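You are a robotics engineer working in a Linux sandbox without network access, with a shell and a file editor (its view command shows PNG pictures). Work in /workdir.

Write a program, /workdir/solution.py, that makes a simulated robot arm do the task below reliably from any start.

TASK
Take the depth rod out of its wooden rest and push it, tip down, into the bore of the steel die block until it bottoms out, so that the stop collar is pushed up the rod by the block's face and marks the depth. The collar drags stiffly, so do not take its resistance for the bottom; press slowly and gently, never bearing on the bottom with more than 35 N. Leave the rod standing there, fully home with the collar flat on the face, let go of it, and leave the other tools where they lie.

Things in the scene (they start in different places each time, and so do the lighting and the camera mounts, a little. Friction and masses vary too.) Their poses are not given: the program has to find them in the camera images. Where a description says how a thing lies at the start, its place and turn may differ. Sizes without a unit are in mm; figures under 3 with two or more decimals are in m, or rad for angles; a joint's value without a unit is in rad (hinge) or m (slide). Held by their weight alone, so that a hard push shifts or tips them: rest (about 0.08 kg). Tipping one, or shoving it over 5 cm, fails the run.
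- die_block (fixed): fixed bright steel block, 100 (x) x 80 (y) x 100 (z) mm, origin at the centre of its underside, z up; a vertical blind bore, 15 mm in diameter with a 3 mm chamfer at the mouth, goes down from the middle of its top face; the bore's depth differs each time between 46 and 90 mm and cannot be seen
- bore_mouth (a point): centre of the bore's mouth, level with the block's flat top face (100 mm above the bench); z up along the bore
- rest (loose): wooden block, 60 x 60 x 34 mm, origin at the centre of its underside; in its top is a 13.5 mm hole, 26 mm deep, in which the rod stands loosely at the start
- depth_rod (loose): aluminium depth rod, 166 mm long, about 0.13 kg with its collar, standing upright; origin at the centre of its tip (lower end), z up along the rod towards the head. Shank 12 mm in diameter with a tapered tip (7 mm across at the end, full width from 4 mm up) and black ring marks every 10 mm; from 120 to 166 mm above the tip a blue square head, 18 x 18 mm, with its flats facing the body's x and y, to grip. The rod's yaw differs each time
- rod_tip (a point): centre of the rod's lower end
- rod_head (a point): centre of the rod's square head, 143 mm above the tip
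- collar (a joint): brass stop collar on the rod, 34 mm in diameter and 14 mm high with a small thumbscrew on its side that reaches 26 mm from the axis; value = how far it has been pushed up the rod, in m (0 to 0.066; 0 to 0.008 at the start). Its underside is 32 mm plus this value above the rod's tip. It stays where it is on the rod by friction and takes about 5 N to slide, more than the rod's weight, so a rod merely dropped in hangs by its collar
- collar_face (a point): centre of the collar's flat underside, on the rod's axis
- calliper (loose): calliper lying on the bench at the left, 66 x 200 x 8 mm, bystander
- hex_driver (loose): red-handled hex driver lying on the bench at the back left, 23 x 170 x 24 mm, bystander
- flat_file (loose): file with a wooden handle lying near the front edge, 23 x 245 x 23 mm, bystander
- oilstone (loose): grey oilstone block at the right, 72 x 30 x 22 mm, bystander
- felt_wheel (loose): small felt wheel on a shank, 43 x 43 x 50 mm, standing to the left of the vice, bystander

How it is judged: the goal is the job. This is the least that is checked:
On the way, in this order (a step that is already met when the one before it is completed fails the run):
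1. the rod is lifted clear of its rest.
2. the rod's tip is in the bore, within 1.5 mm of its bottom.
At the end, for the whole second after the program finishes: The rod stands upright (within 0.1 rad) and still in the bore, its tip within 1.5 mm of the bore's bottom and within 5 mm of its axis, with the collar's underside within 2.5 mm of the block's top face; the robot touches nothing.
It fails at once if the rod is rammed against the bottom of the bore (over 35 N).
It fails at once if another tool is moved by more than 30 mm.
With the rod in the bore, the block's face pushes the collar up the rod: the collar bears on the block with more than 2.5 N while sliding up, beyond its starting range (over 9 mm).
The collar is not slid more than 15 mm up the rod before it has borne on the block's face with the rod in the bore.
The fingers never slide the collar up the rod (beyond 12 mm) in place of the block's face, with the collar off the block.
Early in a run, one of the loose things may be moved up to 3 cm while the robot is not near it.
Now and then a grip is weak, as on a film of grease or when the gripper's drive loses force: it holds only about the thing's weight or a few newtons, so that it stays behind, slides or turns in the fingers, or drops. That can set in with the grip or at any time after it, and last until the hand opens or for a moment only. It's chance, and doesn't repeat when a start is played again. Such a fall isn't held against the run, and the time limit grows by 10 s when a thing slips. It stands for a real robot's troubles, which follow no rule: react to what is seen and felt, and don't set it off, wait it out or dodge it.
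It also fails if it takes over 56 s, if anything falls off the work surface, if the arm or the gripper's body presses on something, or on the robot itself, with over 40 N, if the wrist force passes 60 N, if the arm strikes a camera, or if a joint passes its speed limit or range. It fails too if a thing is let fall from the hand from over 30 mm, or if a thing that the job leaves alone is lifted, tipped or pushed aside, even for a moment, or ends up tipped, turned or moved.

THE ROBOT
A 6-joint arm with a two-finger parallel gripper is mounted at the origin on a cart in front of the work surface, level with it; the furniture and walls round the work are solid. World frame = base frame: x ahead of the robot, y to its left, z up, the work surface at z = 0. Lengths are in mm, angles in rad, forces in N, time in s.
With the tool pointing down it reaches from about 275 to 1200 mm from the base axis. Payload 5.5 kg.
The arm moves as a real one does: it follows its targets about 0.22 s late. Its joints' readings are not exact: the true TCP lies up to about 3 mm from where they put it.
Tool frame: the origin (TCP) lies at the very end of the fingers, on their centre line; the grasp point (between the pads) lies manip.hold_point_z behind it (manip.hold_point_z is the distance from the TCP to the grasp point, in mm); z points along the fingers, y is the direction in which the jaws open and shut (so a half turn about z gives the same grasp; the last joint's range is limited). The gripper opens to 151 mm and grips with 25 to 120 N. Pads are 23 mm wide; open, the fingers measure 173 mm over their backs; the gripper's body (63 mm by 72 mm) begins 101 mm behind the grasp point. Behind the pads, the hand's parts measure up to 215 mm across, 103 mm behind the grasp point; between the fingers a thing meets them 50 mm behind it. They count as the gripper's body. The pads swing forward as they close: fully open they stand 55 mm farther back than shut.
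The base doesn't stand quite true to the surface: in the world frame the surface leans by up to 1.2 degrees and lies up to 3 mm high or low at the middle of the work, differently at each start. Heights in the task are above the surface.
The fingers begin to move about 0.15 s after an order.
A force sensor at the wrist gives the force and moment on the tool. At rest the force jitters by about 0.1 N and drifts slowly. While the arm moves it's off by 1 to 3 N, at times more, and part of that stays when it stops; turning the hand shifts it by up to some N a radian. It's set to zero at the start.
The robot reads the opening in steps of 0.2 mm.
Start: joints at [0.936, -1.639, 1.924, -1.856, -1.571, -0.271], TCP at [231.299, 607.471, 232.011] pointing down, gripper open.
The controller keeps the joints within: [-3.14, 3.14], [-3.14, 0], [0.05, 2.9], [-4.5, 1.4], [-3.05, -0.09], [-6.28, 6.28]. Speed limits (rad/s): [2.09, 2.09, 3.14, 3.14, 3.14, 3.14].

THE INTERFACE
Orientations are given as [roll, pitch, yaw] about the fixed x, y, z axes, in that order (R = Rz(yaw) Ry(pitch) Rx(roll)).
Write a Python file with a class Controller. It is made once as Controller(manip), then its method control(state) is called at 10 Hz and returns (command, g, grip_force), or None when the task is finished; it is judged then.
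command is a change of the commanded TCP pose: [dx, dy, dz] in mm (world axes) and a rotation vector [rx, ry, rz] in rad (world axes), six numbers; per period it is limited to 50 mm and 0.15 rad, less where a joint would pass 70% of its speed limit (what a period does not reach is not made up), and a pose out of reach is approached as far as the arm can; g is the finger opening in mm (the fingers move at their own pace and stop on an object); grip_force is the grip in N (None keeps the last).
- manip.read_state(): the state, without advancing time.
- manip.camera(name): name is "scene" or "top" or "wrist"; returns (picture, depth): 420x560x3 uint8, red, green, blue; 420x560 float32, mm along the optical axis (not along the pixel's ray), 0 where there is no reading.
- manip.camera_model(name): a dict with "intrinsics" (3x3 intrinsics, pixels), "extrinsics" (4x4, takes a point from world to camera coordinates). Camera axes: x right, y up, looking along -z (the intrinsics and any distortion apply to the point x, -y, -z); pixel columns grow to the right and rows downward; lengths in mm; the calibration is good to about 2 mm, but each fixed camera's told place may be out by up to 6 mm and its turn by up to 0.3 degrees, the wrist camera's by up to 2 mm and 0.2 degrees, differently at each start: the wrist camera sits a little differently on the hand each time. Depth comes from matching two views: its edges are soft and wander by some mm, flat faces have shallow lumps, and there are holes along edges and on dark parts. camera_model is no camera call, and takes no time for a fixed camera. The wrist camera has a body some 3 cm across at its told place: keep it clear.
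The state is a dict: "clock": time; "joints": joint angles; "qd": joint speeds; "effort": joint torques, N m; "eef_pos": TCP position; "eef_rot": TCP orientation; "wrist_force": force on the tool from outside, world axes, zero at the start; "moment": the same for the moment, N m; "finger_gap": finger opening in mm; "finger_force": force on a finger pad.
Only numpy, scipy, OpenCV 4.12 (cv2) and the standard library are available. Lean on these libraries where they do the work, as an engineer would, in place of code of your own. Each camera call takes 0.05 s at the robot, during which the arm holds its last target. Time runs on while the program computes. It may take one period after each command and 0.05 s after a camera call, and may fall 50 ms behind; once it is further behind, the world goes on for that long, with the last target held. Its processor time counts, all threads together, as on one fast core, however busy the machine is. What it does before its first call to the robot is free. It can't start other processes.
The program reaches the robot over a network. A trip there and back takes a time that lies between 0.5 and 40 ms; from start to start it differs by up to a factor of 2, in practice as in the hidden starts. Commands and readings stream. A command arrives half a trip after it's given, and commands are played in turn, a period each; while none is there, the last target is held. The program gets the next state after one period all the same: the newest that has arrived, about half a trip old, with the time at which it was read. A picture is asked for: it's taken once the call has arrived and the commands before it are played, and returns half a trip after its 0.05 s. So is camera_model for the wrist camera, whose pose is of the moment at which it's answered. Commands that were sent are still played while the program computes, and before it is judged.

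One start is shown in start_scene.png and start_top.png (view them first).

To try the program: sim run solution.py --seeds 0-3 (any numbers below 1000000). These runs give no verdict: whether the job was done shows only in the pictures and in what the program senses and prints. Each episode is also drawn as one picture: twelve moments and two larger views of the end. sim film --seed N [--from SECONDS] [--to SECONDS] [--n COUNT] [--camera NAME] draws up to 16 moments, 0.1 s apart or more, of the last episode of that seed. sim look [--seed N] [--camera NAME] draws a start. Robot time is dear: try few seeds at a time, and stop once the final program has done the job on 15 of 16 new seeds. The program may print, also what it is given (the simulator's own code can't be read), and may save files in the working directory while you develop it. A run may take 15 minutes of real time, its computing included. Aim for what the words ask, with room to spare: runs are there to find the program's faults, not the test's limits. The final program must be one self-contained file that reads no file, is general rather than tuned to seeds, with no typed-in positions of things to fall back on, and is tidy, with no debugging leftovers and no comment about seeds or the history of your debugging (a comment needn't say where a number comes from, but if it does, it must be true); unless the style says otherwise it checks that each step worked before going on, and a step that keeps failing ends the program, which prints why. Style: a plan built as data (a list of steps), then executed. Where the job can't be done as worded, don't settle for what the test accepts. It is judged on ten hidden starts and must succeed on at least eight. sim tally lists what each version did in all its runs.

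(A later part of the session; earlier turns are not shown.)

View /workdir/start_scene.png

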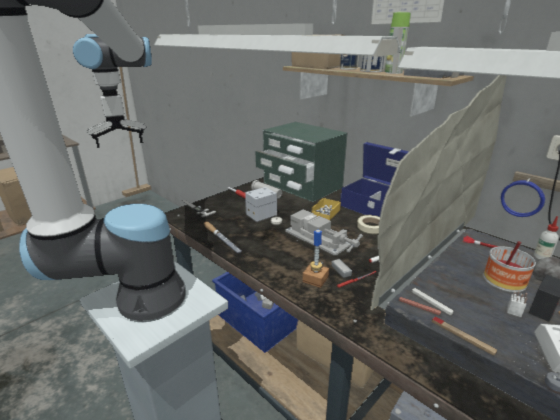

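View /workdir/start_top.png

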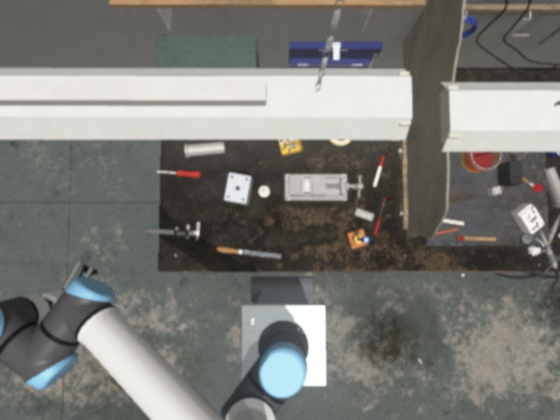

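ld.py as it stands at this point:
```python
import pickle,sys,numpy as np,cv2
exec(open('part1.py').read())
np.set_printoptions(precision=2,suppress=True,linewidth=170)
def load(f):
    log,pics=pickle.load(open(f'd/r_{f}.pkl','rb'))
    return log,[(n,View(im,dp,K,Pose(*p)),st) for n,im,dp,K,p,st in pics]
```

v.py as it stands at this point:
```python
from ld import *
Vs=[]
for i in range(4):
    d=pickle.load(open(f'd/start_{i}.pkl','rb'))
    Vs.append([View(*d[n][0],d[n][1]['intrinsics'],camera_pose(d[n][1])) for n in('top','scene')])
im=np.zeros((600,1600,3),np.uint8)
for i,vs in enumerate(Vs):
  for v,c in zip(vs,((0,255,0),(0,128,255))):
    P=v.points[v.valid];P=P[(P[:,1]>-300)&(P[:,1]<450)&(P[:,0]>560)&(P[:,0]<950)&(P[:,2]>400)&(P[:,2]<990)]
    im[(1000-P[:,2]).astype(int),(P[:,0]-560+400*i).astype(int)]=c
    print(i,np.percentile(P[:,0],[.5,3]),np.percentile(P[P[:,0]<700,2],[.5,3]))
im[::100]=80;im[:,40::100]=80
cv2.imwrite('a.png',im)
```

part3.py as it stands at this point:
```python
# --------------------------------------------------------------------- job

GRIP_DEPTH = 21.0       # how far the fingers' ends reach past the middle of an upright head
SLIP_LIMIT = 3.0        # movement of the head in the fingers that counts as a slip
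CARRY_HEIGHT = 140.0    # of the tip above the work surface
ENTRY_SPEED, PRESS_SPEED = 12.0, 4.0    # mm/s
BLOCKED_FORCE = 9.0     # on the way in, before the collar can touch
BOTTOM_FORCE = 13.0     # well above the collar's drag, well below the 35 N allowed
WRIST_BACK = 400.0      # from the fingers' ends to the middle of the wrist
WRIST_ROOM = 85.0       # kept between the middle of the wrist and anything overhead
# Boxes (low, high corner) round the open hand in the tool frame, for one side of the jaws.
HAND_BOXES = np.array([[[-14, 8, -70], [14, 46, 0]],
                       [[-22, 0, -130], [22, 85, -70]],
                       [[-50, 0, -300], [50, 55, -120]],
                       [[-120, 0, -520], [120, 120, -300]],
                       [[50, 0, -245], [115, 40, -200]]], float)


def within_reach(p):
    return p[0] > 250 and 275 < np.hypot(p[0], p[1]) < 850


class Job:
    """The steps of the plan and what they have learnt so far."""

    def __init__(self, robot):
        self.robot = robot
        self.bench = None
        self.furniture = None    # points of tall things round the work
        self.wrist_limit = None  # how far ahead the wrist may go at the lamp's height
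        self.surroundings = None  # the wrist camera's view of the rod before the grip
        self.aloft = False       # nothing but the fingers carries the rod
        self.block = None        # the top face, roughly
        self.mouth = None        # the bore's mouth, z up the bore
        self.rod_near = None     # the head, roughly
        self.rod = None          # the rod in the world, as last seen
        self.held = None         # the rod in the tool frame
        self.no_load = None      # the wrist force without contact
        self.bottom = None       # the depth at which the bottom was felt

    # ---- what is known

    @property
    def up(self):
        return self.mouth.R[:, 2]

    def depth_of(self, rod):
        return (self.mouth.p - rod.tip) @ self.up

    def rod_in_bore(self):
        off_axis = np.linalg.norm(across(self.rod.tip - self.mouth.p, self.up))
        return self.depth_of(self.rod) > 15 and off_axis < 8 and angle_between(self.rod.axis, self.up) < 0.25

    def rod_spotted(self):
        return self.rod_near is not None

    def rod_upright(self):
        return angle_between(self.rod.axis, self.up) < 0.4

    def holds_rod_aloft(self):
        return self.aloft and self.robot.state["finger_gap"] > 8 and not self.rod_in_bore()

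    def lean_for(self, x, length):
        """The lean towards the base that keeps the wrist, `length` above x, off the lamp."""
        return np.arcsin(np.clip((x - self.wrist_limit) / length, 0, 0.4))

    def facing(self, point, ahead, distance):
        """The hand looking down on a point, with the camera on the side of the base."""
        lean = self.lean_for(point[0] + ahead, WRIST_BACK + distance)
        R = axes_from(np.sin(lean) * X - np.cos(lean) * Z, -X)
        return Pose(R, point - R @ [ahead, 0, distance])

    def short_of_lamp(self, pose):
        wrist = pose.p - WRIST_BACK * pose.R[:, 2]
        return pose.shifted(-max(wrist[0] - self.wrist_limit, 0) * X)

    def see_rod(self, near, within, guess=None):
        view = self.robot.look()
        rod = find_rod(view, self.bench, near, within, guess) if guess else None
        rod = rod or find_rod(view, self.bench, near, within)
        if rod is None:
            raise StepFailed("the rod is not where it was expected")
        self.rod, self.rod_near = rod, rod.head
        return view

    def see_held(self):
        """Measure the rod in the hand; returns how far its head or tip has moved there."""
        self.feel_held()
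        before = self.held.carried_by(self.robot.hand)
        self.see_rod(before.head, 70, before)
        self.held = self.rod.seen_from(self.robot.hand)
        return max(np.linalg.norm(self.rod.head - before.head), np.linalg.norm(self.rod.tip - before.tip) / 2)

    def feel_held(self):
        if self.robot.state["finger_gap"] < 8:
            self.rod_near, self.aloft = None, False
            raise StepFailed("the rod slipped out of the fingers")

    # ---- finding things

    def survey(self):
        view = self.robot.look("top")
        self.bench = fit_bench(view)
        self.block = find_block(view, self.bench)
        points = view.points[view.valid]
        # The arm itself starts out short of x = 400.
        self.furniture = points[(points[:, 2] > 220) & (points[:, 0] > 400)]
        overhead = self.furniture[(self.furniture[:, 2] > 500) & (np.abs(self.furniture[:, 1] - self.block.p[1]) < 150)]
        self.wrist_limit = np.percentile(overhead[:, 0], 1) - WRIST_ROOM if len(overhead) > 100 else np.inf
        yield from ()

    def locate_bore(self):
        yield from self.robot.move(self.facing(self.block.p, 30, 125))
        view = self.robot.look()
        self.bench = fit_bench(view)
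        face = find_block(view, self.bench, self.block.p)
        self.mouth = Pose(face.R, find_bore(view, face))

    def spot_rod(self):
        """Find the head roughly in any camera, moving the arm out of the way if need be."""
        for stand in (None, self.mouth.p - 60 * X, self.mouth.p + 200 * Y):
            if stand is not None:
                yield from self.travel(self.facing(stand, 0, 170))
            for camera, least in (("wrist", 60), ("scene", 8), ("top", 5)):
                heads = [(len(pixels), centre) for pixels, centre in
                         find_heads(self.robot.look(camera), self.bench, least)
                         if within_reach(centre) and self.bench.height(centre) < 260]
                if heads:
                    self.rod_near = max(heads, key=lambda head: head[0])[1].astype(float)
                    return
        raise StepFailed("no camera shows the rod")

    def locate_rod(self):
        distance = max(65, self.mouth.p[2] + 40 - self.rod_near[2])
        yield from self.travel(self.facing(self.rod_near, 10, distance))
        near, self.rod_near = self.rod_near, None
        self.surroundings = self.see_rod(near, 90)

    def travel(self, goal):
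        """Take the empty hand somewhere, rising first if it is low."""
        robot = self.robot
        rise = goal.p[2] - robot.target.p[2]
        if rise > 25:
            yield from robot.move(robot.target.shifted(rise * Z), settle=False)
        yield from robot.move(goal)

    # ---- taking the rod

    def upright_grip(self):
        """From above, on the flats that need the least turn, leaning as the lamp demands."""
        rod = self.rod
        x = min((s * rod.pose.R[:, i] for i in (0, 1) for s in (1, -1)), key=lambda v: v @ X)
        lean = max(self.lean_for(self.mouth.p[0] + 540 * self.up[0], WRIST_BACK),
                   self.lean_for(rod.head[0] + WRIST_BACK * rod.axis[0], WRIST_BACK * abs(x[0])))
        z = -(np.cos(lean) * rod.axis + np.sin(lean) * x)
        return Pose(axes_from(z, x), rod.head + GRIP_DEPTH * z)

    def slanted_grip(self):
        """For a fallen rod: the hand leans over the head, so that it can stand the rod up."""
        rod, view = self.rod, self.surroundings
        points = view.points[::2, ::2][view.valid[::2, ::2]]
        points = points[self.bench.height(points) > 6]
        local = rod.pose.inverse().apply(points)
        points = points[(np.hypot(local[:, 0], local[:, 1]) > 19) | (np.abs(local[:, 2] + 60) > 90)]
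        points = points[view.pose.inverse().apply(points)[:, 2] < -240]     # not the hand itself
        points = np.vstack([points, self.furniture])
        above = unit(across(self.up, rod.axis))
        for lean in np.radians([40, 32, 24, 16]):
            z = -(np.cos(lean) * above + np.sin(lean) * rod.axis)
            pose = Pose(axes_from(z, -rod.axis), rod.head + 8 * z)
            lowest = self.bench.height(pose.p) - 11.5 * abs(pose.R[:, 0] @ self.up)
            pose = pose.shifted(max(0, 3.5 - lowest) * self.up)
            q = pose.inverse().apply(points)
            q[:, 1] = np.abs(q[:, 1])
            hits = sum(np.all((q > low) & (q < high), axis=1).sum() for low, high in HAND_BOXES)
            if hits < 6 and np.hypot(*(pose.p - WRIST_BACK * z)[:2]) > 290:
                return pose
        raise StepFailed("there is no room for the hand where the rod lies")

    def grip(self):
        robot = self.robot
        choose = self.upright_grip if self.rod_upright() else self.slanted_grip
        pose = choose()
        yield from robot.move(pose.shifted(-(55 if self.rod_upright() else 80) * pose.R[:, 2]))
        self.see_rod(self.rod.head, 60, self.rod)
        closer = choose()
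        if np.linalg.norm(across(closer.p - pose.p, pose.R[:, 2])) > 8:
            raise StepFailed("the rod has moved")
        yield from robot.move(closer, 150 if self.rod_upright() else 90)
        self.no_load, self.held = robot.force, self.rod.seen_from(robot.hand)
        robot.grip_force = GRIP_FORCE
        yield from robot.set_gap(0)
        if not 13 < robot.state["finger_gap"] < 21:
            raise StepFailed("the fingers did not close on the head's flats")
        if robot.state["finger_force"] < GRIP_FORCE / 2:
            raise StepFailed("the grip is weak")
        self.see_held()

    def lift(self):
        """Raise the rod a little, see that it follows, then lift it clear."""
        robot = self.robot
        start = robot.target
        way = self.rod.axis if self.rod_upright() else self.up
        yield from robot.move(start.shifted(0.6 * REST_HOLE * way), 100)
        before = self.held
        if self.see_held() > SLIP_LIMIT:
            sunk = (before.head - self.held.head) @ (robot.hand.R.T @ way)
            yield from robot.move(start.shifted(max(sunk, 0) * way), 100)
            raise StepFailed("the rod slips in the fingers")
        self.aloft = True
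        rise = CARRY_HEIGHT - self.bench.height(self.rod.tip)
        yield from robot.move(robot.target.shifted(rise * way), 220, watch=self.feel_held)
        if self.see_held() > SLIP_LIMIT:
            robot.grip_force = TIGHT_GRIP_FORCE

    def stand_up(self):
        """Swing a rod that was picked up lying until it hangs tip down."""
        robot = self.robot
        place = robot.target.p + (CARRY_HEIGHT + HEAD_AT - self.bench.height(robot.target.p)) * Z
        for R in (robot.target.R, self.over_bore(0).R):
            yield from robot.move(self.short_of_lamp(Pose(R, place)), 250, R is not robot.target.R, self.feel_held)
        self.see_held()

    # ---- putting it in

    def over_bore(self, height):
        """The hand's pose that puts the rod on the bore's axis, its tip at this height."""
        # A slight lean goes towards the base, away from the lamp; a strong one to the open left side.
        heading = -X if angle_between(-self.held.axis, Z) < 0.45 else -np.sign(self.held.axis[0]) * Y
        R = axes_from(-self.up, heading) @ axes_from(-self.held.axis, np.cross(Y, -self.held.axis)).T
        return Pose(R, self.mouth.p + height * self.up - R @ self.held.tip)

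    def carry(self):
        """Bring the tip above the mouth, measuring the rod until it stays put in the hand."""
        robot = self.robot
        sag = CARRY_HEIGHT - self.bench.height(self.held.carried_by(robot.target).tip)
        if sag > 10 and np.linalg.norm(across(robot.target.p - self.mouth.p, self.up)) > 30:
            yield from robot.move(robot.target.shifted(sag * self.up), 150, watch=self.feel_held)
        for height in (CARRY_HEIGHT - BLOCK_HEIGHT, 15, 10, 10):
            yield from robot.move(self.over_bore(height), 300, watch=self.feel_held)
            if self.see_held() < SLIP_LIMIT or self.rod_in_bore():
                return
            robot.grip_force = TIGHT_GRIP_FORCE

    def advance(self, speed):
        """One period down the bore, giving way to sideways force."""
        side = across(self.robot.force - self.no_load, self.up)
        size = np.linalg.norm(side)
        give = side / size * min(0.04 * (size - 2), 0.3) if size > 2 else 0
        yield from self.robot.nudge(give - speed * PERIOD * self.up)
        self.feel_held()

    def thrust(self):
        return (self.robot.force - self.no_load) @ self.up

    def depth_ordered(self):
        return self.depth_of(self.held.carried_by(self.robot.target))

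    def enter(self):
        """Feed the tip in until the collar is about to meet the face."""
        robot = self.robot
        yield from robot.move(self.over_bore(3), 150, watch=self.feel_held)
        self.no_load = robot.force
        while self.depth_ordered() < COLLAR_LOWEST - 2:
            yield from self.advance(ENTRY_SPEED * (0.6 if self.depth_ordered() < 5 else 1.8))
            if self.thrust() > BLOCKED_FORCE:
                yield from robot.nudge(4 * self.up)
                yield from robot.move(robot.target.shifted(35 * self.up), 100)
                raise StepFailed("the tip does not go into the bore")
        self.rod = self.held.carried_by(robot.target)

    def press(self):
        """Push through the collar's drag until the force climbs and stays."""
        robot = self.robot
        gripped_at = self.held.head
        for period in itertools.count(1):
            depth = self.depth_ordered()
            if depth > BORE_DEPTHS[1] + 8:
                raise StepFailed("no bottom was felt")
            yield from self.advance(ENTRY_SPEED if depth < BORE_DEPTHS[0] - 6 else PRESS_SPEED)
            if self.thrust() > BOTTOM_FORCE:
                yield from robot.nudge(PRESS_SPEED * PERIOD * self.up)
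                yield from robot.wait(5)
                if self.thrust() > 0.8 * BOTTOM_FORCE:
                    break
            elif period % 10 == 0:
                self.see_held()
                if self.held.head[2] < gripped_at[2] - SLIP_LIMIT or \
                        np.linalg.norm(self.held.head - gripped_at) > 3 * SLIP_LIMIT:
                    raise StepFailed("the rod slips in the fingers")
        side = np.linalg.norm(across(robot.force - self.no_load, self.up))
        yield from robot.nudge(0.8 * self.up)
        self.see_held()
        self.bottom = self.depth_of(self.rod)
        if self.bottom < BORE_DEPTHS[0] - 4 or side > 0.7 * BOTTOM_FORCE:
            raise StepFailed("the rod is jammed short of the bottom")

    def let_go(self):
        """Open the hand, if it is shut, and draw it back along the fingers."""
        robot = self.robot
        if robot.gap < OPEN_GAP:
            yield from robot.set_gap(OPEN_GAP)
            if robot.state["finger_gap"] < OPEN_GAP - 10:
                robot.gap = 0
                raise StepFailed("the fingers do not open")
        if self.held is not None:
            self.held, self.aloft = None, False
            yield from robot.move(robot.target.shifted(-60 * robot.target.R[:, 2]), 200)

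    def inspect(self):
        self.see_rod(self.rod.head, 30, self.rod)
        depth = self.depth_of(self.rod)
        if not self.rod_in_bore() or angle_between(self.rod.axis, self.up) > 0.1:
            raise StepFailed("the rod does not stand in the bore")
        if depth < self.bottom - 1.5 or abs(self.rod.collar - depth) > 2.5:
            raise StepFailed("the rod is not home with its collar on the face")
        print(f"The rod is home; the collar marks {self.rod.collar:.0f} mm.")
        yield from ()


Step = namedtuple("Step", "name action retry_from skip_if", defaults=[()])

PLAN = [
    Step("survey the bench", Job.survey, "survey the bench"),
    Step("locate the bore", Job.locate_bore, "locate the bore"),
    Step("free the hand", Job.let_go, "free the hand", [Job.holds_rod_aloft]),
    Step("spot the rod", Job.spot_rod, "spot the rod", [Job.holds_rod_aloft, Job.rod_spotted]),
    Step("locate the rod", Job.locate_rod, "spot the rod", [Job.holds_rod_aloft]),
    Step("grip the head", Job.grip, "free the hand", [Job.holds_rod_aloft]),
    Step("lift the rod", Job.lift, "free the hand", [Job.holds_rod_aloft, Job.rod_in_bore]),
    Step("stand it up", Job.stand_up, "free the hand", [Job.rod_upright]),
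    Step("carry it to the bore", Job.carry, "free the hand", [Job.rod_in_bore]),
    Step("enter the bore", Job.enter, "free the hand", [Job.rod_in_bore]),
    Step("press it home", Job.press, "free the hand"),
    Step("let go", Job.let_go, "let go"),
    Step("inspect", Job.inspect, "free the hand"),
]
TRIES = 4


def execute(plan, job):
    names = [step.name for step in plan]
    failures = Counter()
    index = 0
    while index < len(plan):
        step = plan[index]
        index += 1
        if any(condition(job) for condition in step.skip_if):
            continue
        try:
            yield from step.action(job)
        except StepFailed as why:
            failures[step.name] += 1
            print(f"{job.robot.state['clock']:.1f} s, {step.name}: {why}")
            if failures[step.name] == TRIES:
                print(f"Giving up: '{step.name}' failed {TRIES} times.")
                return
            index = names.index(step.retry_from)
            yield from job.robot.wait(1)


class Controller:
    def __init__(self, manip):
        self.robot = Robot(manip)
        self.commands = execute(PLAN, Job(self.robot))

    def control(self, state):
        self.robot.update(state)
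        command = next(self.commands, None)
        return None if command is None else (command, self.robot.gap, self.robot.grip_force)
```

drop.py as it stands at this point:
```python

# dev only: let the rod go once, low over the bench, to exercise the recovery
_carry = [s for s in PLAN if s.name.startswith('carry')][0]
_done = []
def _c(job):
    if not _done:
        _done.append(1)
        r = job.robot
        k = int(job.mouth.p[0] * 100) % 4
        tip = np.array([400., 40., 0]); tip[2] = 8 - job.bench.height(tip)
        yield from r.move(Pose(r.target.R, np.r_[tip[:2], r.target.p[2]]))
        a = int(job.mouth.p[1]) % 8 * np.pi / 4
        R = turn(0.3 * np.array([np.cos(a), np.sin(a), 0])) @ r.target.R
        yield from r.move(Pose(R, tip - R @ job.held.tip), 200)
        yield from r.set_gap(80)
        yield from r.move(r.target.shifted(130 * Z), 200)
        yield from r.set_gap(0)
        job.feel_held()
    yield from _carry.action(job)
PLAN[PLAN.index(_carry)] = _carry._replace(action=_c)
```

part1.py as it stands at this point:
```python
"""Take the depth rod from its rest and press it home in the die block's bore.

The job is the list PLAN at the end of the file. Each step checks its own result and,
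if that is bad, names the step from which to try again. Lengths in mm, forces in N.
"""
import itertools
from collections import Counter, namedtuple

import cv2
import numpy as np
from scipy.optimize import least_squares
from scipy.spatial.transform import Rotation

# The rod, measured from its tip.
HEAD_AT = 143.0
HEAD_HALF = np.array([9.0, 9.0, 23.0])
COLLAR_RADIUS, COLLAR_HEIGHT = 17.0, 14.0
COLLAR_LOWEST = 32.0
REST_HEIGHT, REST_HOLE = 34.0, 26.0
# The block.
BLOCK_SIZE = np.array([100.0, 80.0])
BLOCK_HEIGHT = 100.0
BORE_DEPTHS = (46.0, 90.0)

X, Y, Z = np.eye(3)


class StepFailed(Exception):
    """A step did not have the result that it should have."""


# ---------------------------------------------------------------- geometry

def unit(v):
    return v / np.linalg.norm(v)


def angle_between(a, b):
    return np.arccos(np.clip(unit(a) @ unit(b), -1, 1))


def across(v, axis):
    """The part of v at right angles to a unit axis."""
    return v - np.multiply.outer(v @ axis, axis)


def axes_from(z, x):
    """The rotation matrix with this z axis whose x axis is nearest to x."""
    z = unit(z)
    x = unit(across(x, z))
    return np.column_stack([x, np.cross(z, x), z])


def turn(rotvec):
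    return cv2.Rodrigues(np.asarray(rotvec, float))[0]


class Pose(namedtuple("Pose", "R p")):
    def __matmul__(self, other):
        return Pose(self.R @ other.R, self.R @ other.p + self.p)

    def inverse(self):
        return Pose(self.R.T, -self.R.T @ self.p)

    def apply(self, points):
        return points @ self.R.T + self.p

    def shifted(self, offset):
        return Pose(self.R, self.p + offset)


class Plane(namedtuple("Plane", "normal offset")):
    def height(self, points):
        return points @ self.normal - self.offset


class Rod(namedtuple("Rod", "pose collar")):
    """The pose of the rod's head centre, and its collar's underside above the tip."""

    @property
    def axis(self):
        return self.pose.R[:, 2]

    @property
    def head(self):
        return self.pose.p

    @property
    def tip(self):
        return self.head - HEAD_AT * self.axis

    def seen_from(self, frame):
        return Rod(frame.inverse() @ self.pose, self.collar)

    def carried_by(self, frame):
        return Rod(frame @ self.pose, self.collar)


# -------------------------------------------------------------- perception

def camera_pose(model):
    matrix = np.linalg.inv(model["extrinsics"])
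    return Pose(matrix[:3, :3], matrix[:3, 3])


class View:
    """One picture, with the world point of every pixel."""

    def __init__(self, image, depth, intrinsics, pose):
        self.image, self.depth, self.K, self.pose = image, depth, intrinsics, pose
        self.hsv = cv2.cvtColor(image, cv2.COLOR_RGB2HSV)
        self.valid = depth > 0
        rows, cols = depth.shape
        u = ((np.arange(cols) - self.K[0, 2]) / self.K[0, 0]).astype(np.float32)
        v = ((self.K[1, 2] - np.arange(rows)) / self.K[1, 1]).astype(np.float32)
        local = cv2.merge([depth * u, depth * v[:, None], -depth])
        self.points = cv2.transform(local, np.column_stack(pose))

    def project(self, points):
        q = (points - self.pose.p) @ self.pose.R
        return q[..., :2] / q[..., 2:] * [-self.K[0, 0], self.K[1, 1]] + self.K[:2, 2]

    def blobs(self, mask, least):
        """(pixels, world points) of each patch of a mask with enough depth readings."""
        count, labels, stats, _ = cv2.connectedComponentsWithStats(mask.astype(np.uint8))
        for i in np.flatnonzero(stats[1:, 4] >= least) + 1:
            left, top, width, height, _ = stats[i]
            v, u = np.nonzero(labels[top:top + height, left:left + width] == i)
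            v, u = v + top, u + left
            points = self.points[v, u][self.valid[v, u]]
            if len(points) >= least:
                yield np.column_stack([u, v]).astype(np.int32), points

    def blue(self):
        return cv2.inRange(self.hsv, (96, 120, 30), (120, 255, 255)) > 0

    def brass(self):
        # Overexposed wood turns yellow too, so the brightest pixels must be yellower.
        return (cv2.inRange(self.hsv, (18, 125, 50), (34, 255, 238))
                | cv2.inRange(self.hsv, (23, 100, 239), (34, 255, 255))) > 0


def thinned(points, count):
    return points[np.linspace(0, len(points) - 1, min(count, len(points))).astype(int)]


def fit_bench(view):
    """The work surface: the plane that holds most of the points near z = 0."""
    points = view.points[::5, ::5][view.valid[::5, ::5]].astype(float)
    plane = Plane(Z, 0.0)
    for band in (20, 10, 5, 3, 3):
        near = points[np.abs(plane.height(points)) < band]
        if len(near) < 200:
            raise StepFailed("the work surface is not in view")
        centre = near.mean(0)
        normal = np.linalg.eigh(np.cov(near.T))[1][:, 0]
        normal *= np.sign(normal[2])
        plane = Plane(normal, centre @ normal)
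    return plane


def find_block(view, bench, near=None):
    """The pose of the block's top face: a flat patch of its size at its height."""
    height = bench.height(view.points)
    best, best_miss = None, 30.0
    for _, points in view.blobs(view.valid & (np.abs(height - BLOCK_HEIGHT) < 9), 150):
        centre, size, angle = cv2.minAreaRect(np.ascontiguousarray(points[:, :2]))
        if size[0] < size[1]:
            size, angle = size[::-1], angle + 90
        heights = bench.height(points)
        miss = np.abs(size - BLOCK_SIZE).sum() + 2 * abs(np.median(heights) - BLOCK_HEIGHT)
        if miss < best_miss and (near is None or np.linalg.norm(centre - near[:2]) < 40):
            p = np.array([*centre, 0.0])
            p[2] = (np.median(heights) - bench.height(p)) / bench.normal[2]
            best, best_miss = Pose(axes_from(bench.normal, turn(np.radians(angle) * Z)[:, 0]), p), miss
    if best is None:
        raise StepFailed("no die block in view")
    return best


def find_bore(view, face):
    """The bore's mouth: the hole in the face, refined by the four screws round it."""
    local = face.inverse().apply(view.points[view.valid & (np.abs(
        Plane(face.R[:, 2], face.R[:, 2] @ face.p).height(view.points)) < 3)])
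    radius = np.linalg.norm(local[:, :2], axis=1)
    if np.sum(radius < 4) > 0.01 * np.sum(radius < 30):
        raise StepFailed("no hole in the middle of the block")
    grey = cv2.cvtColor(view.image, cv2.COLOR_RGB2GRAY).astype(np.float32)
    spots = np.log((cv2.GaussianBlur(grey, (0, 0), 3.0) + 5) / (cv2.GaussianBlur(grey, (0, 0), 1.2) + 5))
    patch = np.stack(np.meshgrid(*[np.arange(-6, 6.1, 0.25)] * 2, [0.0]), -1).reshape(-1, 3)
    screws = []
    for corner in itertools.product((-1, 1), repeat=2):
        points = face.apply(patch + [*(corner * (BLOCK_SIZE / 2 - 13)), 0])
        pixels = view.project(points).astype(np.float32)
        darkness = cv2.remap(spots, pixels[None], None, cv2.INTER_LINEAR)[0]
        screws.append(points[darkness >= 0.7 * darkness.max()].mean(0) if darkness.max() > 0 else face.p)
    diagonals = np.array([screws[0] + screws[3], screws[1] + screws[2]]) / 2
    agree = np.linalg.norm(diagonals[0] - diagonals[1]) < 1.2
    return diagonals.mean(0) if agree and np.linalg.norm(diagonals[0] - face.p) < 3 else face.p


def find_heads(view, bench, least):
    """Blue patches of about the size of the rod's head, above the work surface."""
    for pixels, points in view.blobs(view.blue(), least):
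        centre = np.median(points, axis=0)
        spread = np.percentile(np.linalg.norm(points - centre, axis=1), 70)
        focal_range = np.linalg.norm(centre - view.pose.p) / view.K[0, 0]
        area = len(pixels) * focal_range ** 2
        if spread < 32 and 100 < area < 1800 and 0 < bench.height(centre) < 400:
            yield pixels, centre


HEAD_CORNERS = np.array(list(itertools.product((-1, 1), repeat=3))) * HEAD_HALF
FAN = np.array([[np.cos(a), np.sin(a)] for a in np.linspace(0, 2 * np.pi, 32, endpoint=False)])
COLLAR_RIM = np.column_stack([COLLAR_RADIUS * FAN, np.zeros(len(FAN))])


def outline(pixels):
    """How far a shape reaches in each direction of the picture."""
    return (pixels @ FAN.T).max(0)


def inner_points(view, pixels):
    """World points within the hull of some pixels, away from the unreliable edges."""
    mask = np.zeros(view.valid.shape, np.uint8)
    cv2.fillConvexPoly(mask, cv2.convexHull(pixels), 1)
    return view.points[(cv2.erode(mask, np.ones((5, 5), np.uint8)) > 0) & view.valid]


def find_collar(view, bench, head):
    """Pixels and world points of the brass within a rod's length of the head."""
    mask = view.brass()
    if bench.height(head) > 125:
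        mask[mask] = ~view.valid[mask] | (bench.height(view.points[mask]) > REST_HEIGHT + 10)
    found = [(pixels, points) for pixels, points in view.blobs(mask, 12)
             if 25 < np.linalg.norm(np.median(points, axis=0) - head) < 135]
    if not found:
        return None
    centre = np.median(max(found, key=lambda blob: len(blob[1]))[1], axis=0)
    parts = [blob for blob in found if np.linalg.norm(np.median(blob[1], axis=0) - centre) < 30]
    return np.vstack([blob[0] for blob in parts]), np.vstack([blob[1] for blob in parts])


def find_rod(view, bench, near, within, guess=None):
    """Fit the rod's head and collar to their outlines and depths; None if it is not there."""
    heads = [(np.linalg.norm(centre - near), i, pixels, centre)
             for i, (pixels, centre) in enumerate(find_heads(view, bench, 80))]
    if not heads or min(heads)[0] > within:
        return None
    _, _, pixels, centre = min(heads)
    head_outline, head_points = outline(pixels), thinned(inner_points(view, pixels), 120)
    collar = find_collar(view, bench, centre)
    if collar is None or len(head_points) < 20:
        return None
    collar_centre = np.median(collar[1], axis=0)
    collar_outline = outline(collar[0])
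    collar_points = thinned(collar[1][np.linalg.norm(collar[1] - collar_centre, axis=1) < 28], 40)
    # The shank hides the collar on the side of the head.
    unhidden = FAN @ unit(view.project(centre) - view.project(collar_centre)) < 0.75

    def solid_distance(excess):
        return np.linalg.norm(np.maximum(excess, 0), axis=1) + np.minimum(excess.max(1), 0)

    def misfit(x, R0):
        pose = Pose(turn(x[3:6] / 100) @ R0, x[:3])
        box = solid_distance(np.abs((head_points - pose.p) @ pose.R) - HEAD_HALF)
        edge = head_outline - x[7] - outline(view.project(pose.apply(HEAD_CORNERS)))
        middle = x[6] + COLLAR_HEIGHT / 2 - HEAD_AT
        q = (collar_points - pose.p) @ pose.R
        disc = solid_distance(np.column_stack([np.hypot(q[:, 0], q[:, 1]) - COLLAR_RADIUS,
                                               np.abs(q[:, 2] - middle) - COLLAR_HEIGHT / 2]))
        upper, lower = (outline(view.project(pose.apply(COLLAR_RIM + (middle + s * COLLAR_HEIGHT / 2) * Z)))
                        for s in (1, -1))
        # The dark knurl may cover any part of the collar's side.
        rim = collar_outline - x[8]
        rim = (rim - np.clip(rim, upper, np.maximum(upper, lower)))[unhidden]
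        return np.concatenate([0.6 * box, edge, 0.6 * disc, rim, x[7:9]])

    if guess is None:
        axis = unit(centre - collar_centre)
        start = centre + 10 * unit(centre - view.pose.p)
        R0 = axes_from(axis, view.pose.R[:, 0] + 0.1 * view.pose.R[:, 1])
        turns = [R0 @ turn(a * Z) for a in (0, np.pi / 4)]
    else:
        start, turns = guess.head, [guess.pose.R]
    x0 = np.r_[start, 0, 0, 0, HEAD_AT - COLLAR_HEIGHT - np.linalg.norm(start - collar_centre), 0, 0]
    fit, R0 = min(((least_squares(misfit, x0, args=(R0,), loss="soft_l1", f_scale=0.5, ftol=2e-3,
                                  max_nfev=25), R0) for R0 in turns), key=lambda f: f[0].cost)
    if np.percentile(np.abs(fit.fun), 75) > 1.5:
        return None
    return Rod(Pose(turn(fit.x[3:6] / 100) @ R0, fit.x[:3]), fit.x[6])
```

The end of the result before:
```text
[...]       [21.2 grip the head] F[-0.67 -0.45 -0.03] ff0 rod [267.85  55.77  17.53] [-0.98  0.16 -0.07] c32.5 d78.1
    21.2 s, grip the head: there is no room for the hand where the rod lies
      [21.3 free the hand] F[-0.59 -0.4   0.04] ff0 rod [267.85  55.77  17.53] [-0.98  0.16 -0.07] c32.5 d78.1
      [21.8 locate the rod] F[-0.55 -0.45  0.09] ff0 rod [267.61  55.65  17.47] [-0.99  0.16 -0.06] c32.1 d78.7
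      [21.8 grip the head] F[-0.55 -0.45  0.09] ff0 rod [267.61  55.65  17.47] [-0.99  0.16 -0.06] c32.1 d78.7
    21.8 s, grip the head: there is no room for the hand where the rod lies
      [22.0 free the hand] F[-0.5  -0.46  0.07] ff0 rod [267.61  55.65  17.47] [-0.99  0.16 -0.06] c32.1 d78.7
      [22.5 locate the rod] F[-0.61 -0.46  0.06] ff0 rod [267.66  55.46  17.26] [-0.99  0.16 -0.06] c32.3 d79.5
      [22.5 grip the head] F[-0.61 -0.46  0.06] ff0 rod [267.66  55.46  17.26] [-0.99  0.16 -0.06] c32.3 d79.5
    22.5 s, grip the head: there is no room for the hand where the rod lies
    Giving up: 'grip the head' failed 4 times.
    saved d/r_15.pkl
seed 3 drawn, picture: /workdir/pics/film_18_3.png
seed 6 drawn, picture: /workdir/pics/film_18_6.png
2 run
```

```bash
cd /workdir; cat > v.py <<'E'
from ld import *
exec(open('part2.py').read());exec(open('part3.py').read())
ims=[]
for f in (14,15):
    log,V=load(f);v=V[-1][1];ims.append(v.image[...,::-1])
    b=fit_bench(v);rod=find_rod(v,b,V[-1][2]['eef_pos'],200)
    points = v.points[::2, ::2][v.valid[::2, ::2]]
    points = points[b.height(points) > 6]
    local = rod.pose.inverse().apply(points)
    points = points[(np.hypot(local[:, 0], local[:, 1]) > 19) | (np.abs(local[:, 2] + 60) > 90)]
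    points = points[v.pose.inverse().apply(points)[:, 2] < -240]
    above = unit(across(b.normal, rod.axis))
    for lean in np.radians([40,32,24,16,8,0]):
        z = -(np.cos(lean) * above + np.sin(lean) * rod.axis)
        pose = Pose(axes_from(z, -rod.axis), rod.head + 8 * z)
        q = pose.inverse().apply(points);q[:,1]=abs(q[:,1])
        print(f,np.degrees(lean),[int(np.all((q > low) & (q < high), axis=1).sum()) for low, high in HAND_BOXES],np.hypot(*(pose.p - 400 * z)[:2]))
cv2.imwrite('a.png',np.hstack(ims))
E
python3 v.py
```

View /workdir/a.png

```text
14 40.0 [0, 111, 94, 0, 0] 765.1444640754386
14 32.0 [0, 44, 12, 0, 0] 721.4682072169445
14 24.000000000000004 [0, 13, 14, 0, 0] 673.7299192042037
14 16.0 [0, 12, 18, 0, 0] 622.8753549591592
14 8.0 [0, 11, 12, 0, 0] 569.9160497231934
14 0.0 [0, 4, 12, 0, 0] 515.911085317077
15 40.0 [0, 0, 0, 0, 0] 96.66375280464453
15 32.0 [0, 0, 0, 0, 0] 99.48829339535098
15 24.000000000000004 [0, 0, 0, 0, 0] 121.08623871331814
15 16.0 [0, 0, 0, 0, 0] 156.99747231957744
15 8.0 [0, 0, 4, 0, 0] 201.41879426313045
15 0.0 [0, 7, 7, 0, 0] 250.50848188656587
```

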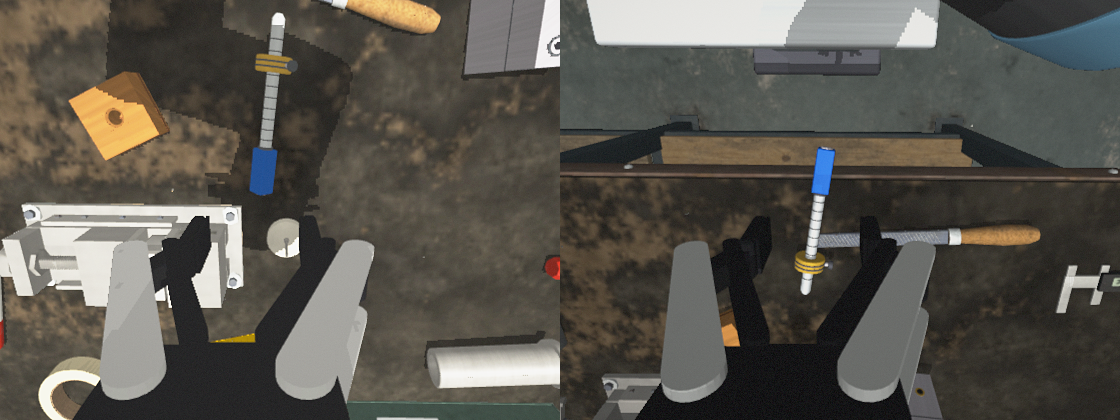

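```bash
cd /workdir; python3 - <<'E'
s=open('part3.py').read()
a=s.index("        points = view.points[::2, ::2]");b=s.index("        above = unit(")
s=s[:a]+'''        own_hand = cv2.dilate((view.valid & (view.depth < 240)).astype(np.uint8), np.ones((15, 15), np.uint8))
        points = view.points[::2, ::2][(view.valid & (own_hand == 0))[::2, ::2]]
        points = np.vstack([points[self.bench.height(points) > 6], self.furniture])
        local = rod.pose.inverse().apply(points)
        points = points[(np.hypot(local[:, 0], local[:, 1]) > 19) | (np.abs(local[:, 2] + 60) > 90)]
'''+s[b:]
s=s.replace("[40, 32, 24, 16]","[40, 30, 20, 10, 0]").replace("[:2]) > 290","[:2]) > 280")
s=s.replace("points[(points[:, 2] > 220) & (points[:, 0] > 400)]","points[(self.bench.height(points) > 55) & (points[:, 0] > 400)]")
s=s.replace('''        self.surroundings = self.see_rod(near, 90)
''','''        self.surroundings = self.see_rod(near, 90)
        self.furniture = self.furniture[np.linalg.norm((self.furniture - self.rod.head)[:, :2], axis=1) > 50]
''')
s=s.replace("# points of tall things round the work","# points of the tall things round the rod")
open('part3.py','w').write(s)
s=open('drop.py').read()
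s=s.replace("a = int(job.mouth.p[1]) % 8 * np.pi / 4","a = {361: 6, 595: 0, 586: 4, 599: 7, 603: 5, 560: 4}.get(int(job.mouth.p[0]), 0) * np.pi / 4")
open('drop.py','w').write(s)
E
cat part1.py part2.py part3.py dbg.py drop.py > dev2.py; sim run dev2.py --seeds 3,6
```

```text
seed 3: ran (23.95 s, 0.05 s of it while the program computed)
  peaks (forces smoothed over 0.04 s; joint_speed as a share of its limit): {'wrist_N': 4.81, 'joint_speed': 0.6}
  printed:
      [0.0 survey the bench] F[-0.01  0.08 -0.13] ff0 
      [2.7 locate the bore] F[-0.25 -0.04 -0.3 ] ff0 mouth [361.2  250.68  96.49]
      [2.7 free the hand] F[-0.25 -0.04 -0.3 ] ff0 mouth [361.2  250.68  96.49]
      [2.7 spot the rod] F[-0.25 -0.04 -0.3 ] ff0 mouth [361.2  250.68  96.49]
      [4.9 locate the rod] F[-0.31  0.15 -0.2 ] ff0 rod [ 456.04 -117.72  147.87] [-0.02 -0.01  1.  ] c33.6 d90.8
      [8.3 grip the head] F[-0.4   0.47  4.09] ff60 held [  0.07  -0.41 -20.65] [  1.29   0.64 122.34] c33.4
      [10.7 lift the rod] F[-0.08 -0.13 -1.88] ff60 held [  0.09  -0.37 -20.56] [  0.38   0.37 122.43] c33.5
    16.9 s, carry it to the bore: the rod slipped out of the fingers
      [18.8 free the hand] F[-0.09  0.06 -0.42] ff0 rod [ 453.03 -119.86  278.54] [-0.02 -0.01  1.  ] c33.5 d-40.0
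      [18.8 spot the rod] F[-0.09  0.06 -0.42] ff0 rod [ 453.03 -119.86  278.54] [-0.02 -0.01  1.  ] c33.5 d-40.0
      [20.4 locate the rod] F[-0.38 -0.02 -0.22] ff0 rod [276.55  25.61   3.12] [-0.99 -0.11 -0.13] c33.7 d74.3
      [20.4 grip the head] F[-0.38 -0.02 -0.22] ff0 rod [276.55  25.61   3.12] [-0.99 -0.11 -0.13] c33.7 d74.3
    20.4 s, grip the head: there is no room for the hand where the rod lies
      [20.6 free the hand] F[-0.16  0.06 -0.09] ff0 rod [276.55  25.61   3.12] [-0.99 -0.11 -0.13] c33.7 d74.3
      [21.2 locate the rod] F[-0.05 -0.06 -0.24] ff0 rod [276.46  25.86   3.28] [-0.99 -0.11 -0.12] c33.9 d76.0
      [21.2 grip the head] F[-0.05 -0.06 -0.24] ff0 rod [276.46  25.86   3.28] [-0.99 -0.11 -0.12] c33.9 d76.0
    21.2 s, grip the head: there is no room for the hand where the rod lies
      [21.4 free the hand] F[-0.23 -0.16 -0.11] ff0 rod [276.46  25.86   3.28] [-0.99 -0.11 -0.12] c33.9 d76.0
      [21.9 locate the rod] F[-0.12 -0.05 -0.11] ff0 rod [276.33  25.8    3.22] [-0.99 -0.11 -0.12] c33.5 d75.8
      [21.9 grip the head] F[-0.12 -0.05 -0.11] ff0 rod [276.33  25.8    3.22] [-0.99 -0.11 -0.12] c33.5 d75.8
    21.9 s, grip the head: there is no room for the hand where the rod lies
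      [22.0 free the hand] F[-0.06 -0.04 -0.13] ff0 rod [276.33  25.8    3.22] [-0.99 -0.11 -0.12] c33.5 d75.8
      [22.5 locate the rod] F[-0.2   0.04  0.02] ff0 rod [276.25  25.68   3.31] [-0.99 -0.11 -0.12] c33.7 d75.6
      [22.5 grip the head] F[-0.2   0.04  0.02] ff0 rod [276.25  25.68   3.31] [-0.99 -0.11 -0.12] c33.7 d75.6
    22.5 s, grip the head: there is no room for the hand where the rod lies
    Giving up: 'grip the head' failed 4 times.
    saved d/r_16.pkl
seed 6: ran (23.74 s)
  peaks (forces smoothed over 0.04 s; joint_speed as a share of its limit): {'wrist_N': 4.75, 'joint_speed': 0.53}
  printed:
      [0.0 survey the bench] F[ 0.   -0.01  0.08] ff0 
      [2.9 locate the bore] F[-0.63 -0.4   0.03] ff0 mouth [595.82 150.24 103.1 ]
      [2.9 free the hand] F[-0.63 -0.4   0.03] ff0 mouth [595.82 150.24 103.1 ]
      [2.9 spot the rod] F[-0.63 -0.4   0.03] ff0 mouth [595.82 150.24 103.1 ]
      [4.6 locate the rod] F[-0.6  -0.48  0.04] ff0 rod [484.15 -64.18 155.68] [ 0.01 -0.01  1.  ] c32.4 d90.9
      [8.0 grip the head] F[-0.74 -0.52  4.2 ] ff60 held [  0.6    0.5  -20.51] [ 16.12   1.45 121.65] c32.8
      [10.5 lift the rod] F[-0.62 -0.6  -1.34] ff60 held [  0.57   0.54 -20.46] [ 17.17   0.8  121.57] c32.6
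    16.4 s, carry it to the bore: the rod slipped out of the fingers
      [18.3 free the hand] F[-0.65 -0.46 -0.03] ff0 rod [484.56 -67.09 286.82] [ 0.01 -0.01  1.  ] c32.6 d-40.3
      [18.3 spot the rod] F[-0.65 -0.46 -0.03] ff0 rod [484.56 -67.09 286.82] [ 0.01 -0.01  1.  ] c32.6 d-40.3
      [20.2 locate the rod] F[-0.61 -0.18  0.14] ff0 rod [484.56 -67.09 286.82] [ 0.01 -0.01  1.  ] c32.6 d-40.3
    20.2 s, locate the rod: the rod is not where it was expected
      [20.4 spot the rod] F[-0.65 -0.11  0.3 ] ff0 rod [484.56 -67.09 286.82] [ 0.01 -0.01  1.  ] c32.6 d-40.3
      [20.9 locate the rod] F[-0.7  -0.21  0.31] ff0 rod [484.56 -67.09 286.82] [ 0.01 -0.01  1.  ] c32.6 d-40.3
    20.9 s, locate the rod: the rod is not where it was expected
      [21.1 spot the rod] F[-0.7  -0.3   0.04] ff0 rod [484.56 -67.09 286.82] [ 0.01 -0.01  1.  ] c32.6 d-40.3
      [21.6 locate the rod] F[-0.66 -0.36  0.16] ff0 rod [484.56 -67.09 286.82] [ 0.01 -0.01  1.  ] c32.6 d-40.3
    21.6 s, locate the rod: the rod is not where it was expected
      [21.8 spot the rod] F[-0.68 -0.41  0.1 ] ff0 rod [484.56 -67.09 286.82] [ 0.01 -0.01  1.  ] c32.6 d-40.3
      [22.4 locate the rod] F[-0.71 -0.42  0.14] ff0 rod [484.56 -67.09 286.82] [ 0.01 -0.01  1.  ] c32.6 d-40.3
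    22.4 s, locate the rod: the rod is not where it was expected
    Giving up: 'locate the rod' failed 4 times.
    saved d/r_17.pkl
seed 3 drawn, picture: /workdir/pics/film_20_3.png
seed 6 drawn, picture: /workdir/pics/film_20_6.png
2 run
```

```bash
cd /workdir; cat > v.py <<'E'
from ld import *
ims=[]
for f in (16,17):
    log,V=load(f);v=V[-1][1];ims.append(v.image[...,::-1])
    b=fit_bench(v);H=[c for _,c in find_heads(v,b,80)];print(H)
    c=find_collar(v,b,H[0]);print(c and (len(c[0]),np.median(c[1],0)))
ims.append(np.dstack([v.blue(),v.brass(),v.brass()]).astype(np.uint8)*255)
cv2.imwrite('a.png',np.hstack(ims))
E
python3 v.py
```

View /workdir/a.png

```text
[array([276.47,  26.01,  11.7 ], dtype=float32)]
(356, array([370.47,  38.18,  25.56], dtype=float32))
[array([407.11, -88.25,  24.58], dtype=float32)]
(708, array([470.12, -80.25,  39.01], dtype=float32))
```

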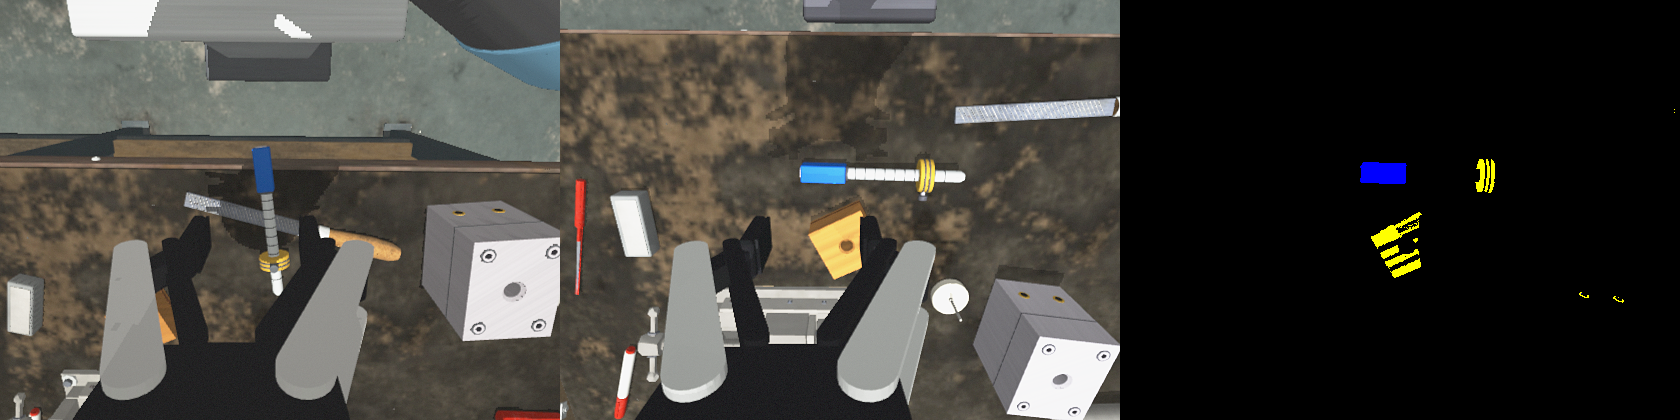

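```bash
cd /workdir; python3 - <<'E'
s=open('part1.py').read()
a=s.index("def find_collar(");b=s.index("    collar_centre = np.median(collar[1]")
s=s[:a]+'''def find_collars(view, bench, head):
    """Pixels and world points of each brass-coloured thing within a rod's length of the head."""
    mask = view.brass()
    if bench.height(head) > 125:    # a standing rod's collar is above the rest
        mask[mask] = ~view.valid[mask] | (bench.height(view.points[mask]) > REST_HEIGHT + 10)
    blobs = [(pixels, points, np.median(points, axis=0)) for pixels, points in view.blobs(mask, 12)]
    blobs = sorted((b for b in blobs if 25 < np.linalg.norm(b[2] - head) < 135), key=lambda b: -len(b[1]))
    while blobs:
        close = [np.linalg.norm(b[2] - blobs[0][2]) < 30 for b in blobs]
        yield [np.vstack([b[part] for b in itertools.compress(blobs, close)]) for part in (0, 1)]
        blobs = [b for b, taken in zip(blobs, close) if not taken]


def find_rod(view, bench, near, within, guess=None):
    """The rod whose head is nearest to a point, or None."""
    head = min(find_heads(view, bench, 80), key=lambda h: np.linalg.norm(h[1] - near), default=None)
    if head is None or np.linalg.norm(head[1] - near) > within:
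        return None
    for collar in itertools.islice(find_collars(view, bench, head[1]), 4):
        rod = fit_rod(view, *head, collar, guess)
        if rod is not None:
            return rod
    return None


def fit_rod(view, pixels, centre, collar, guess):
    """Fit the head's box and the collar's disc to their outlines and depths; None if they do not fit."""
    head_outline, head_points = outline(pixels), thinned(inner_points(view, pixels), 120)
    if len(head_points) < 20:
        return None
'''+s[b:]
s=s.replace('''    if np.percentile(np.abs(fit.fun), 75) > 1.5:
''','''    parts = np.split(np.abs(fit.fun[:-2]), np.cumsum([len(head_points), len(FAN), len(collar_points)]))
    if max(np.median(part) for part in parts) > 1.5:
''')
s=s.replace("collar_points = thinned(collar[1][np.linalg.norm(collar[1] - collar_centre, axis=1) < 28], 40)","collar_points = thinned(collar[1], 40)")
open('part1.py','w').write(s)
E
cat > v.py <<'E'
import ld
from ld import *
_ls=least_squares
for f in range(6,18):
    log,V=load(f);o=[]
    for n,v,st in V[2:]:
        if n!='wrist':continue
        b=fit_bench(v);r=find_rod(v,b,st['eef_pos'],250)
        o.append('-' if r is None else '%.0f'%r.collar)
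    print(f,' '.join(o), r and (r.head,r.axis))
E
python3 v.py; sed -i 's/{361: 6, 595: 0,/{361: 1, 595: 0,/' drop.py; cat part1.py part2.py part3.py dbg.py drop.py > dev2.py; sim run dev2.py --seeds 3,6
```

```text
6 - 40 40 (array([424.4 , -79.8 , 150.39]), array([ 0.01, -0.02,  1.  ]))
7 - 34 34 34 33 34 33 68 68 (array([360.12, 251.45, 171.34]), array([-0.02, -0.01,  1.  ]))
8 - 40 40 40 40 40 40 40 43 47 51 55 59 63 67 71 75 79 82 82 (array([560.3 , 158.19, 163.52]), array([ 0.01, -0.02,  1.  ]))
9 - 35 35 35 35 35 35 34 35 35 35 40 44 48 52 56 60 64 68 71 72 72 (array([566.86, 294.24, 173.83]), array([ 0.01, -0.01,  1.  ]))
10 - 39 39 39 39 39 39 40 45 49 53 54 54 (array([604.02, 134.31, 187.24]), array([ 0.01, -0.  ,  1.  ]))
11 - 33 33 33 32 32 32 40 45 48 53 56 60 61 60 (array([597.96, 149.24, 186.1 ]), array([ 0.02, -0.01,  1.  ]))
12 - 33 34 34 34 33 33 41 44 49 53 57 60 64 69 70 70 (array([598.89, 188.25, 170.54]), array([ 0.01, -0.01,  1.  ]))
13 - 39 39 39 39 39 40 40 45 49 53 57 61 65 68 73 77 80 85 89 89 89 (array([584.98, 179.98, 157.88]), array([-0.01, -0.03,  1.  ]))
14 - 34 34 33 33 33 - 33 33 33 33 (array([511.56,  19.73,  10.69]), array([ 0.99, -0.11, -0.01]))
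15 - 33 33 33 32 32 - 32 33 32 33 (array([267.63,  55.46,  17.25]), array([-0.99,  0.16, -0.06]))
16 - 34 34 33 33 33 - 34 34 34 34 (array([276.26,  25.66,   3.32]), array([-0.99, -0.11, -0.12]))
17 - 33 33 33 32 32 - 32 32 32 32 32 32 32 (array([409.08, -88.38,  16.18]), array([-0.01, -1.  , -0.06]))
seed 3: ran (33.94 s, 0.12 s of it while the program computed)
  peaks (forces smoothed over 0.04 s; joint_speed as a share of its limit): {'wrist_N': 4.73, 'joint_speed': 0.6}
  printed:
      [0.0 survey the bench] F[-0.01  0.08 -0.13] ff0 
      [2.7 locate the bore] F[-0.25 -0.04 -0.3 ] ff0 mouth [361.2  250.68  96.49]
      [2.7 free the hand] F[-0.25 -0.04 -0.3 ] ff0 mouth [361.2  250.68  96.49]
      [2.7 spot the rod] F[-0.25 -0.04 -0.3 ] ff0 mouth [361.2  250.68  96.49]
      [4.9 locate the rod] F[-0.31  0.15 -0.2 ] ff0 rod [ 456.04 -117.71  147.87] [-0.02 -0.01  1.  ] c33.5 d90.8
      [8.3 grip the head] F[-0.46  0.4   4.06] ff60 held [  0.07  -0.33 -20.65] [  0.91   0.28 122.35] c33.3
      [9.7 lift the rod] F[-0.13  0.03  0.18] ff4 held [ 0.05 -0.35 -5.64] [ -0.58  -0.23 137.36] c33.7
    9.7 s, lift the rod: the rod slips in the fingers
      [11.5 free the hand] F[-0.24  0.04 -0.49] ff0 rod [ 455.68 -118.34  147.63] [-0.02 -0.01  1.  ] c33.7 d91.0
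      [13.1 locate the rod] F[-0.51 -0.01 -0.37] ff0 rod [ 455.63 -117.95  147.74] [-0.02 -0.01  1.  ] c34.1 d90.9
      [16.5 grip the head] F[-0.59  0.3   4.47] ff59 held [  0.23  -0.33 -20.57] [ -0.14   0.16 122.43] c33.6
      [19.0 lift the rod] F[-0.17  0.05 -1.64] ff60 held [  0.22  -0.38 -20.47] [ -1.15  -0.27 122.52] c33.6
    25.1 s, carry it to the bore: the rod slipped out of the fingers
      [26.9 free the hand] F[-0.01  0.01 -0.23] ff0 rod [ 452.69 -119.49  278.57] [-0.02 -0.    1.  ] c33.6 d-40.0
      [26.9 spot the rod] F[-0.01  0.01 -0.23] ff0 rod [ 452.69 -119.49  278.57] [-0.02 -0.    1.  ] c33.6 d-40.0
      [28.7 locate the rod] F[-0.18  0.11 -0.22] ff0 rod [479.42 -47.96   6.98] [ 0.62 -0.78 -0.06] c33.5 d80.4
      [28.7 grip the head] F[-0.18  0.11 -0.22] ff0 rod [479.42 -47.96   6.98] [ 0.62 -0.78 -0.06] c33.5 d80.4
    28.7 s, grip the head: there is no room for the hand where the rod lies
      [28.9 free the hand] F[-0.16  0.1  -0.18] ff0 rod [479.42 -47.96   6.98] [ 0.62 -0.78 -0.06] c33.5 d80.4
      [29.4 locate the rod] F[-0.34 -0.07 -0.11] ff0 rod [479.38 -47.94   6.87] [ 0.63 -0.78 -0.05] c33.4 d81.1
      [29.4 grip the head] F[-0.34 -0.07 -0.11] ff0 rod [479.38 -47.94   6.87] [ 0.63 -0.78 -0.05] c33.4 d81.1
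    29.4 s, grip the head: there is no room for the hand where the rod lies
      [29.5 free the hand] F[-0.3  -0.01 -0.11] ff0 rod [479.38 -47.94   6.87] [ 0.63 -0.78 -0.05] c33.4 d81.1
      [30.0 locate the rod] F[-0.23  0.06 -0.03] ff0 rod [479.08 -47.85   7.2 ] [ 0.62 -0.78 -0.05] c33.6 d80.9
      [30.0 grip the head] F[-0.23  0.06 -0.03] ff0 rod [479.08 -47.85   7.2 ] [ 0.62 -0.78 -0.05] c33.6 d80.9
    30.0 s, grip the head: there is no room for the hand where the rod lies
      [30.2 free the hand] F[-0.12 -0.02 -0.02] ff0 rod [479.08 -47.85   7.2 ] [ 0.62 -0.78 -0.05] c33.6 d80.9
      [30.7 locate the rod] F[-0.21 -0.   -0.07] ff0 rod [479.06 -47.86   7.01] [ 0.62 -0.78 -0.05] c33.1 d81.2
      [32.5 grip the head] F[-0.27 -0.07 -0.18] ff0 rod [479.11 -47.96   7.11] [ 0.63 -0.78 -0.06] c33.2 d80.4
    32.5 s, grip the head: there is no room for the hand where the rod lies
    Giving up: 'grip the head' failed 4 times.
    saved d/r_19.pkl
seed 6: ran (23.86 s, 0.22 s of it while the program computed)
  peaks (forces smoothed over 0.04 s; joint_speed as a share of its limit): {'wrist_N': 4.68, 'joint_speed': 0.53}
  printed:
      [0.0 survey the bench] F[ 0.   -0.01  0.08] ff0 
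      [2.9 locate the bore] F[-0.63 -0.4   0.03] ff0 mouth [595.82 150.24 103.1 ]
      [2.9 free the hand] F[-0.63 -0.4   0.03] ff0 mouth [595.82 150.24 103.1 ]
      [2.9 spot the rod] F[-0.63 -0.4   0.03] ff0 mouth [595.82 150.24 103.1 ]
      [4.6 locate the rod] F[-0.6  -0.48  0.04] ff0 rod [484.14 -64.18 155.67] [ 0.01 -0.01  1.  ] c32.3 d90.9
      [8.0 grip the head] F[-0.74 -0.56  4.19] ff60 held [  0.53   0.55 -20.33] [ 15.82   1.69 121.84] c32.6
      [10.5 lift the rod] F[-0.64 -0.57 -1.32] ff60 held [  0.4    0.5  -20.29] [ 17.55   0.67 121.68] c32.0
    16.4 s, carry it to the bore: the rod slipped out of the fingers
      [18.3 free the hand] F[-0.65 -0.44 -0.02] ff0 rod [484.34 -67.31 286.81] [ 0.01 -0.01  1.  ] c32.0 d-40.3
      [18.3 spot the rod] F[-0.65 -0.44 -0.02] ff0 rod [484.34 -67.31 286.81] [ 0.01 -0.01  1.  ] c32.0 d-40.3
      [20.2 locate the rod] F[-0.64 -0.15  0.21] ff0 rod [414.38 -87.32  16.07] [-0.03 -1.   -0.07] c31.6 d79.7
      [20.2 grip the head] F[-0.64 -0.15  0.21] ff0 rod [414.38 -87.32  16.07] [-0.03 -1.   -0.07] c31.6 d79.7
    20.2 s, grip the head: there is no room for the hand where the rod lies
      [20.4 free the hand] F[-0.65 -0.09  0.3 ] ff0 rod [414.38 -87.32  16.07] [-0.03 -1.   -0.07] c31.6 d79.7
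      [20.9 locate the rod] F[-0.65 -0.24  0.07] ff0 rod [414.5  -87.42  16.09] [-0.03 -1.   -0.06] c31.7 d80.5
      [20.9 grip the head] F[-0.65 -0.24  0.07] ff0 rod [414.5  -87.42  16.09] [-0.03 -1.   -0.06] c31.7 d80.5
    20.9 s, grip the head: there is no room for the hand where the rod lies
      [21.2 free the hand] F[-0.67 -0.39 -0.09] ff0 rod [414.5  -87.42  16.09] [-0.03 -1.   -0.06] c31.7 d80.5
      [21.7 locate the rod] F[-0.64 -0.39  0.05] ff0 rod [414.26 -87.15  15.89] [-0.04 -1.   -0.06] c31.8 d80.4
      [21.7 grip the head] F[-0.64 -0.39  0.05] ff0 rod [414.26 -87.15  15.89] [-0.04 -1.   -0.06] c31.8 d80.4
    21.7 s, grip the head: there is no room for the hand where the rod lies
      [21.9 free the hand] F[-0.7  -0.31  0.14] ff0 rod [414.26 -87.15  15.89] [-0.04 -1.   -0.06] c31.8 d80.4
      [22.4 locate the rod] F[-0.85 -0.28  0.05] ff0 rod [414.45 -87.21  15.98] [-0.03 -1.   -0.06] c31.7 d80.4
      [22.4 grip the head] F[-0.85 -0.28  0.05] ff0 rod [414.45 -87.21  15.98] [-0.03 -1.   -0.06] c31.7 d80.4
    22.4 s, grip the head: there is no room for the hand where the rod lies
    Giving up: 'grip the head' failed 4 times.
    saved d/r_18.pkl
seed 3 drawn, picture: /workdir/pics/film_22_3.png
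seed 6 drawn, picture: /workdir/pics/film_22_6.png
2 run
```

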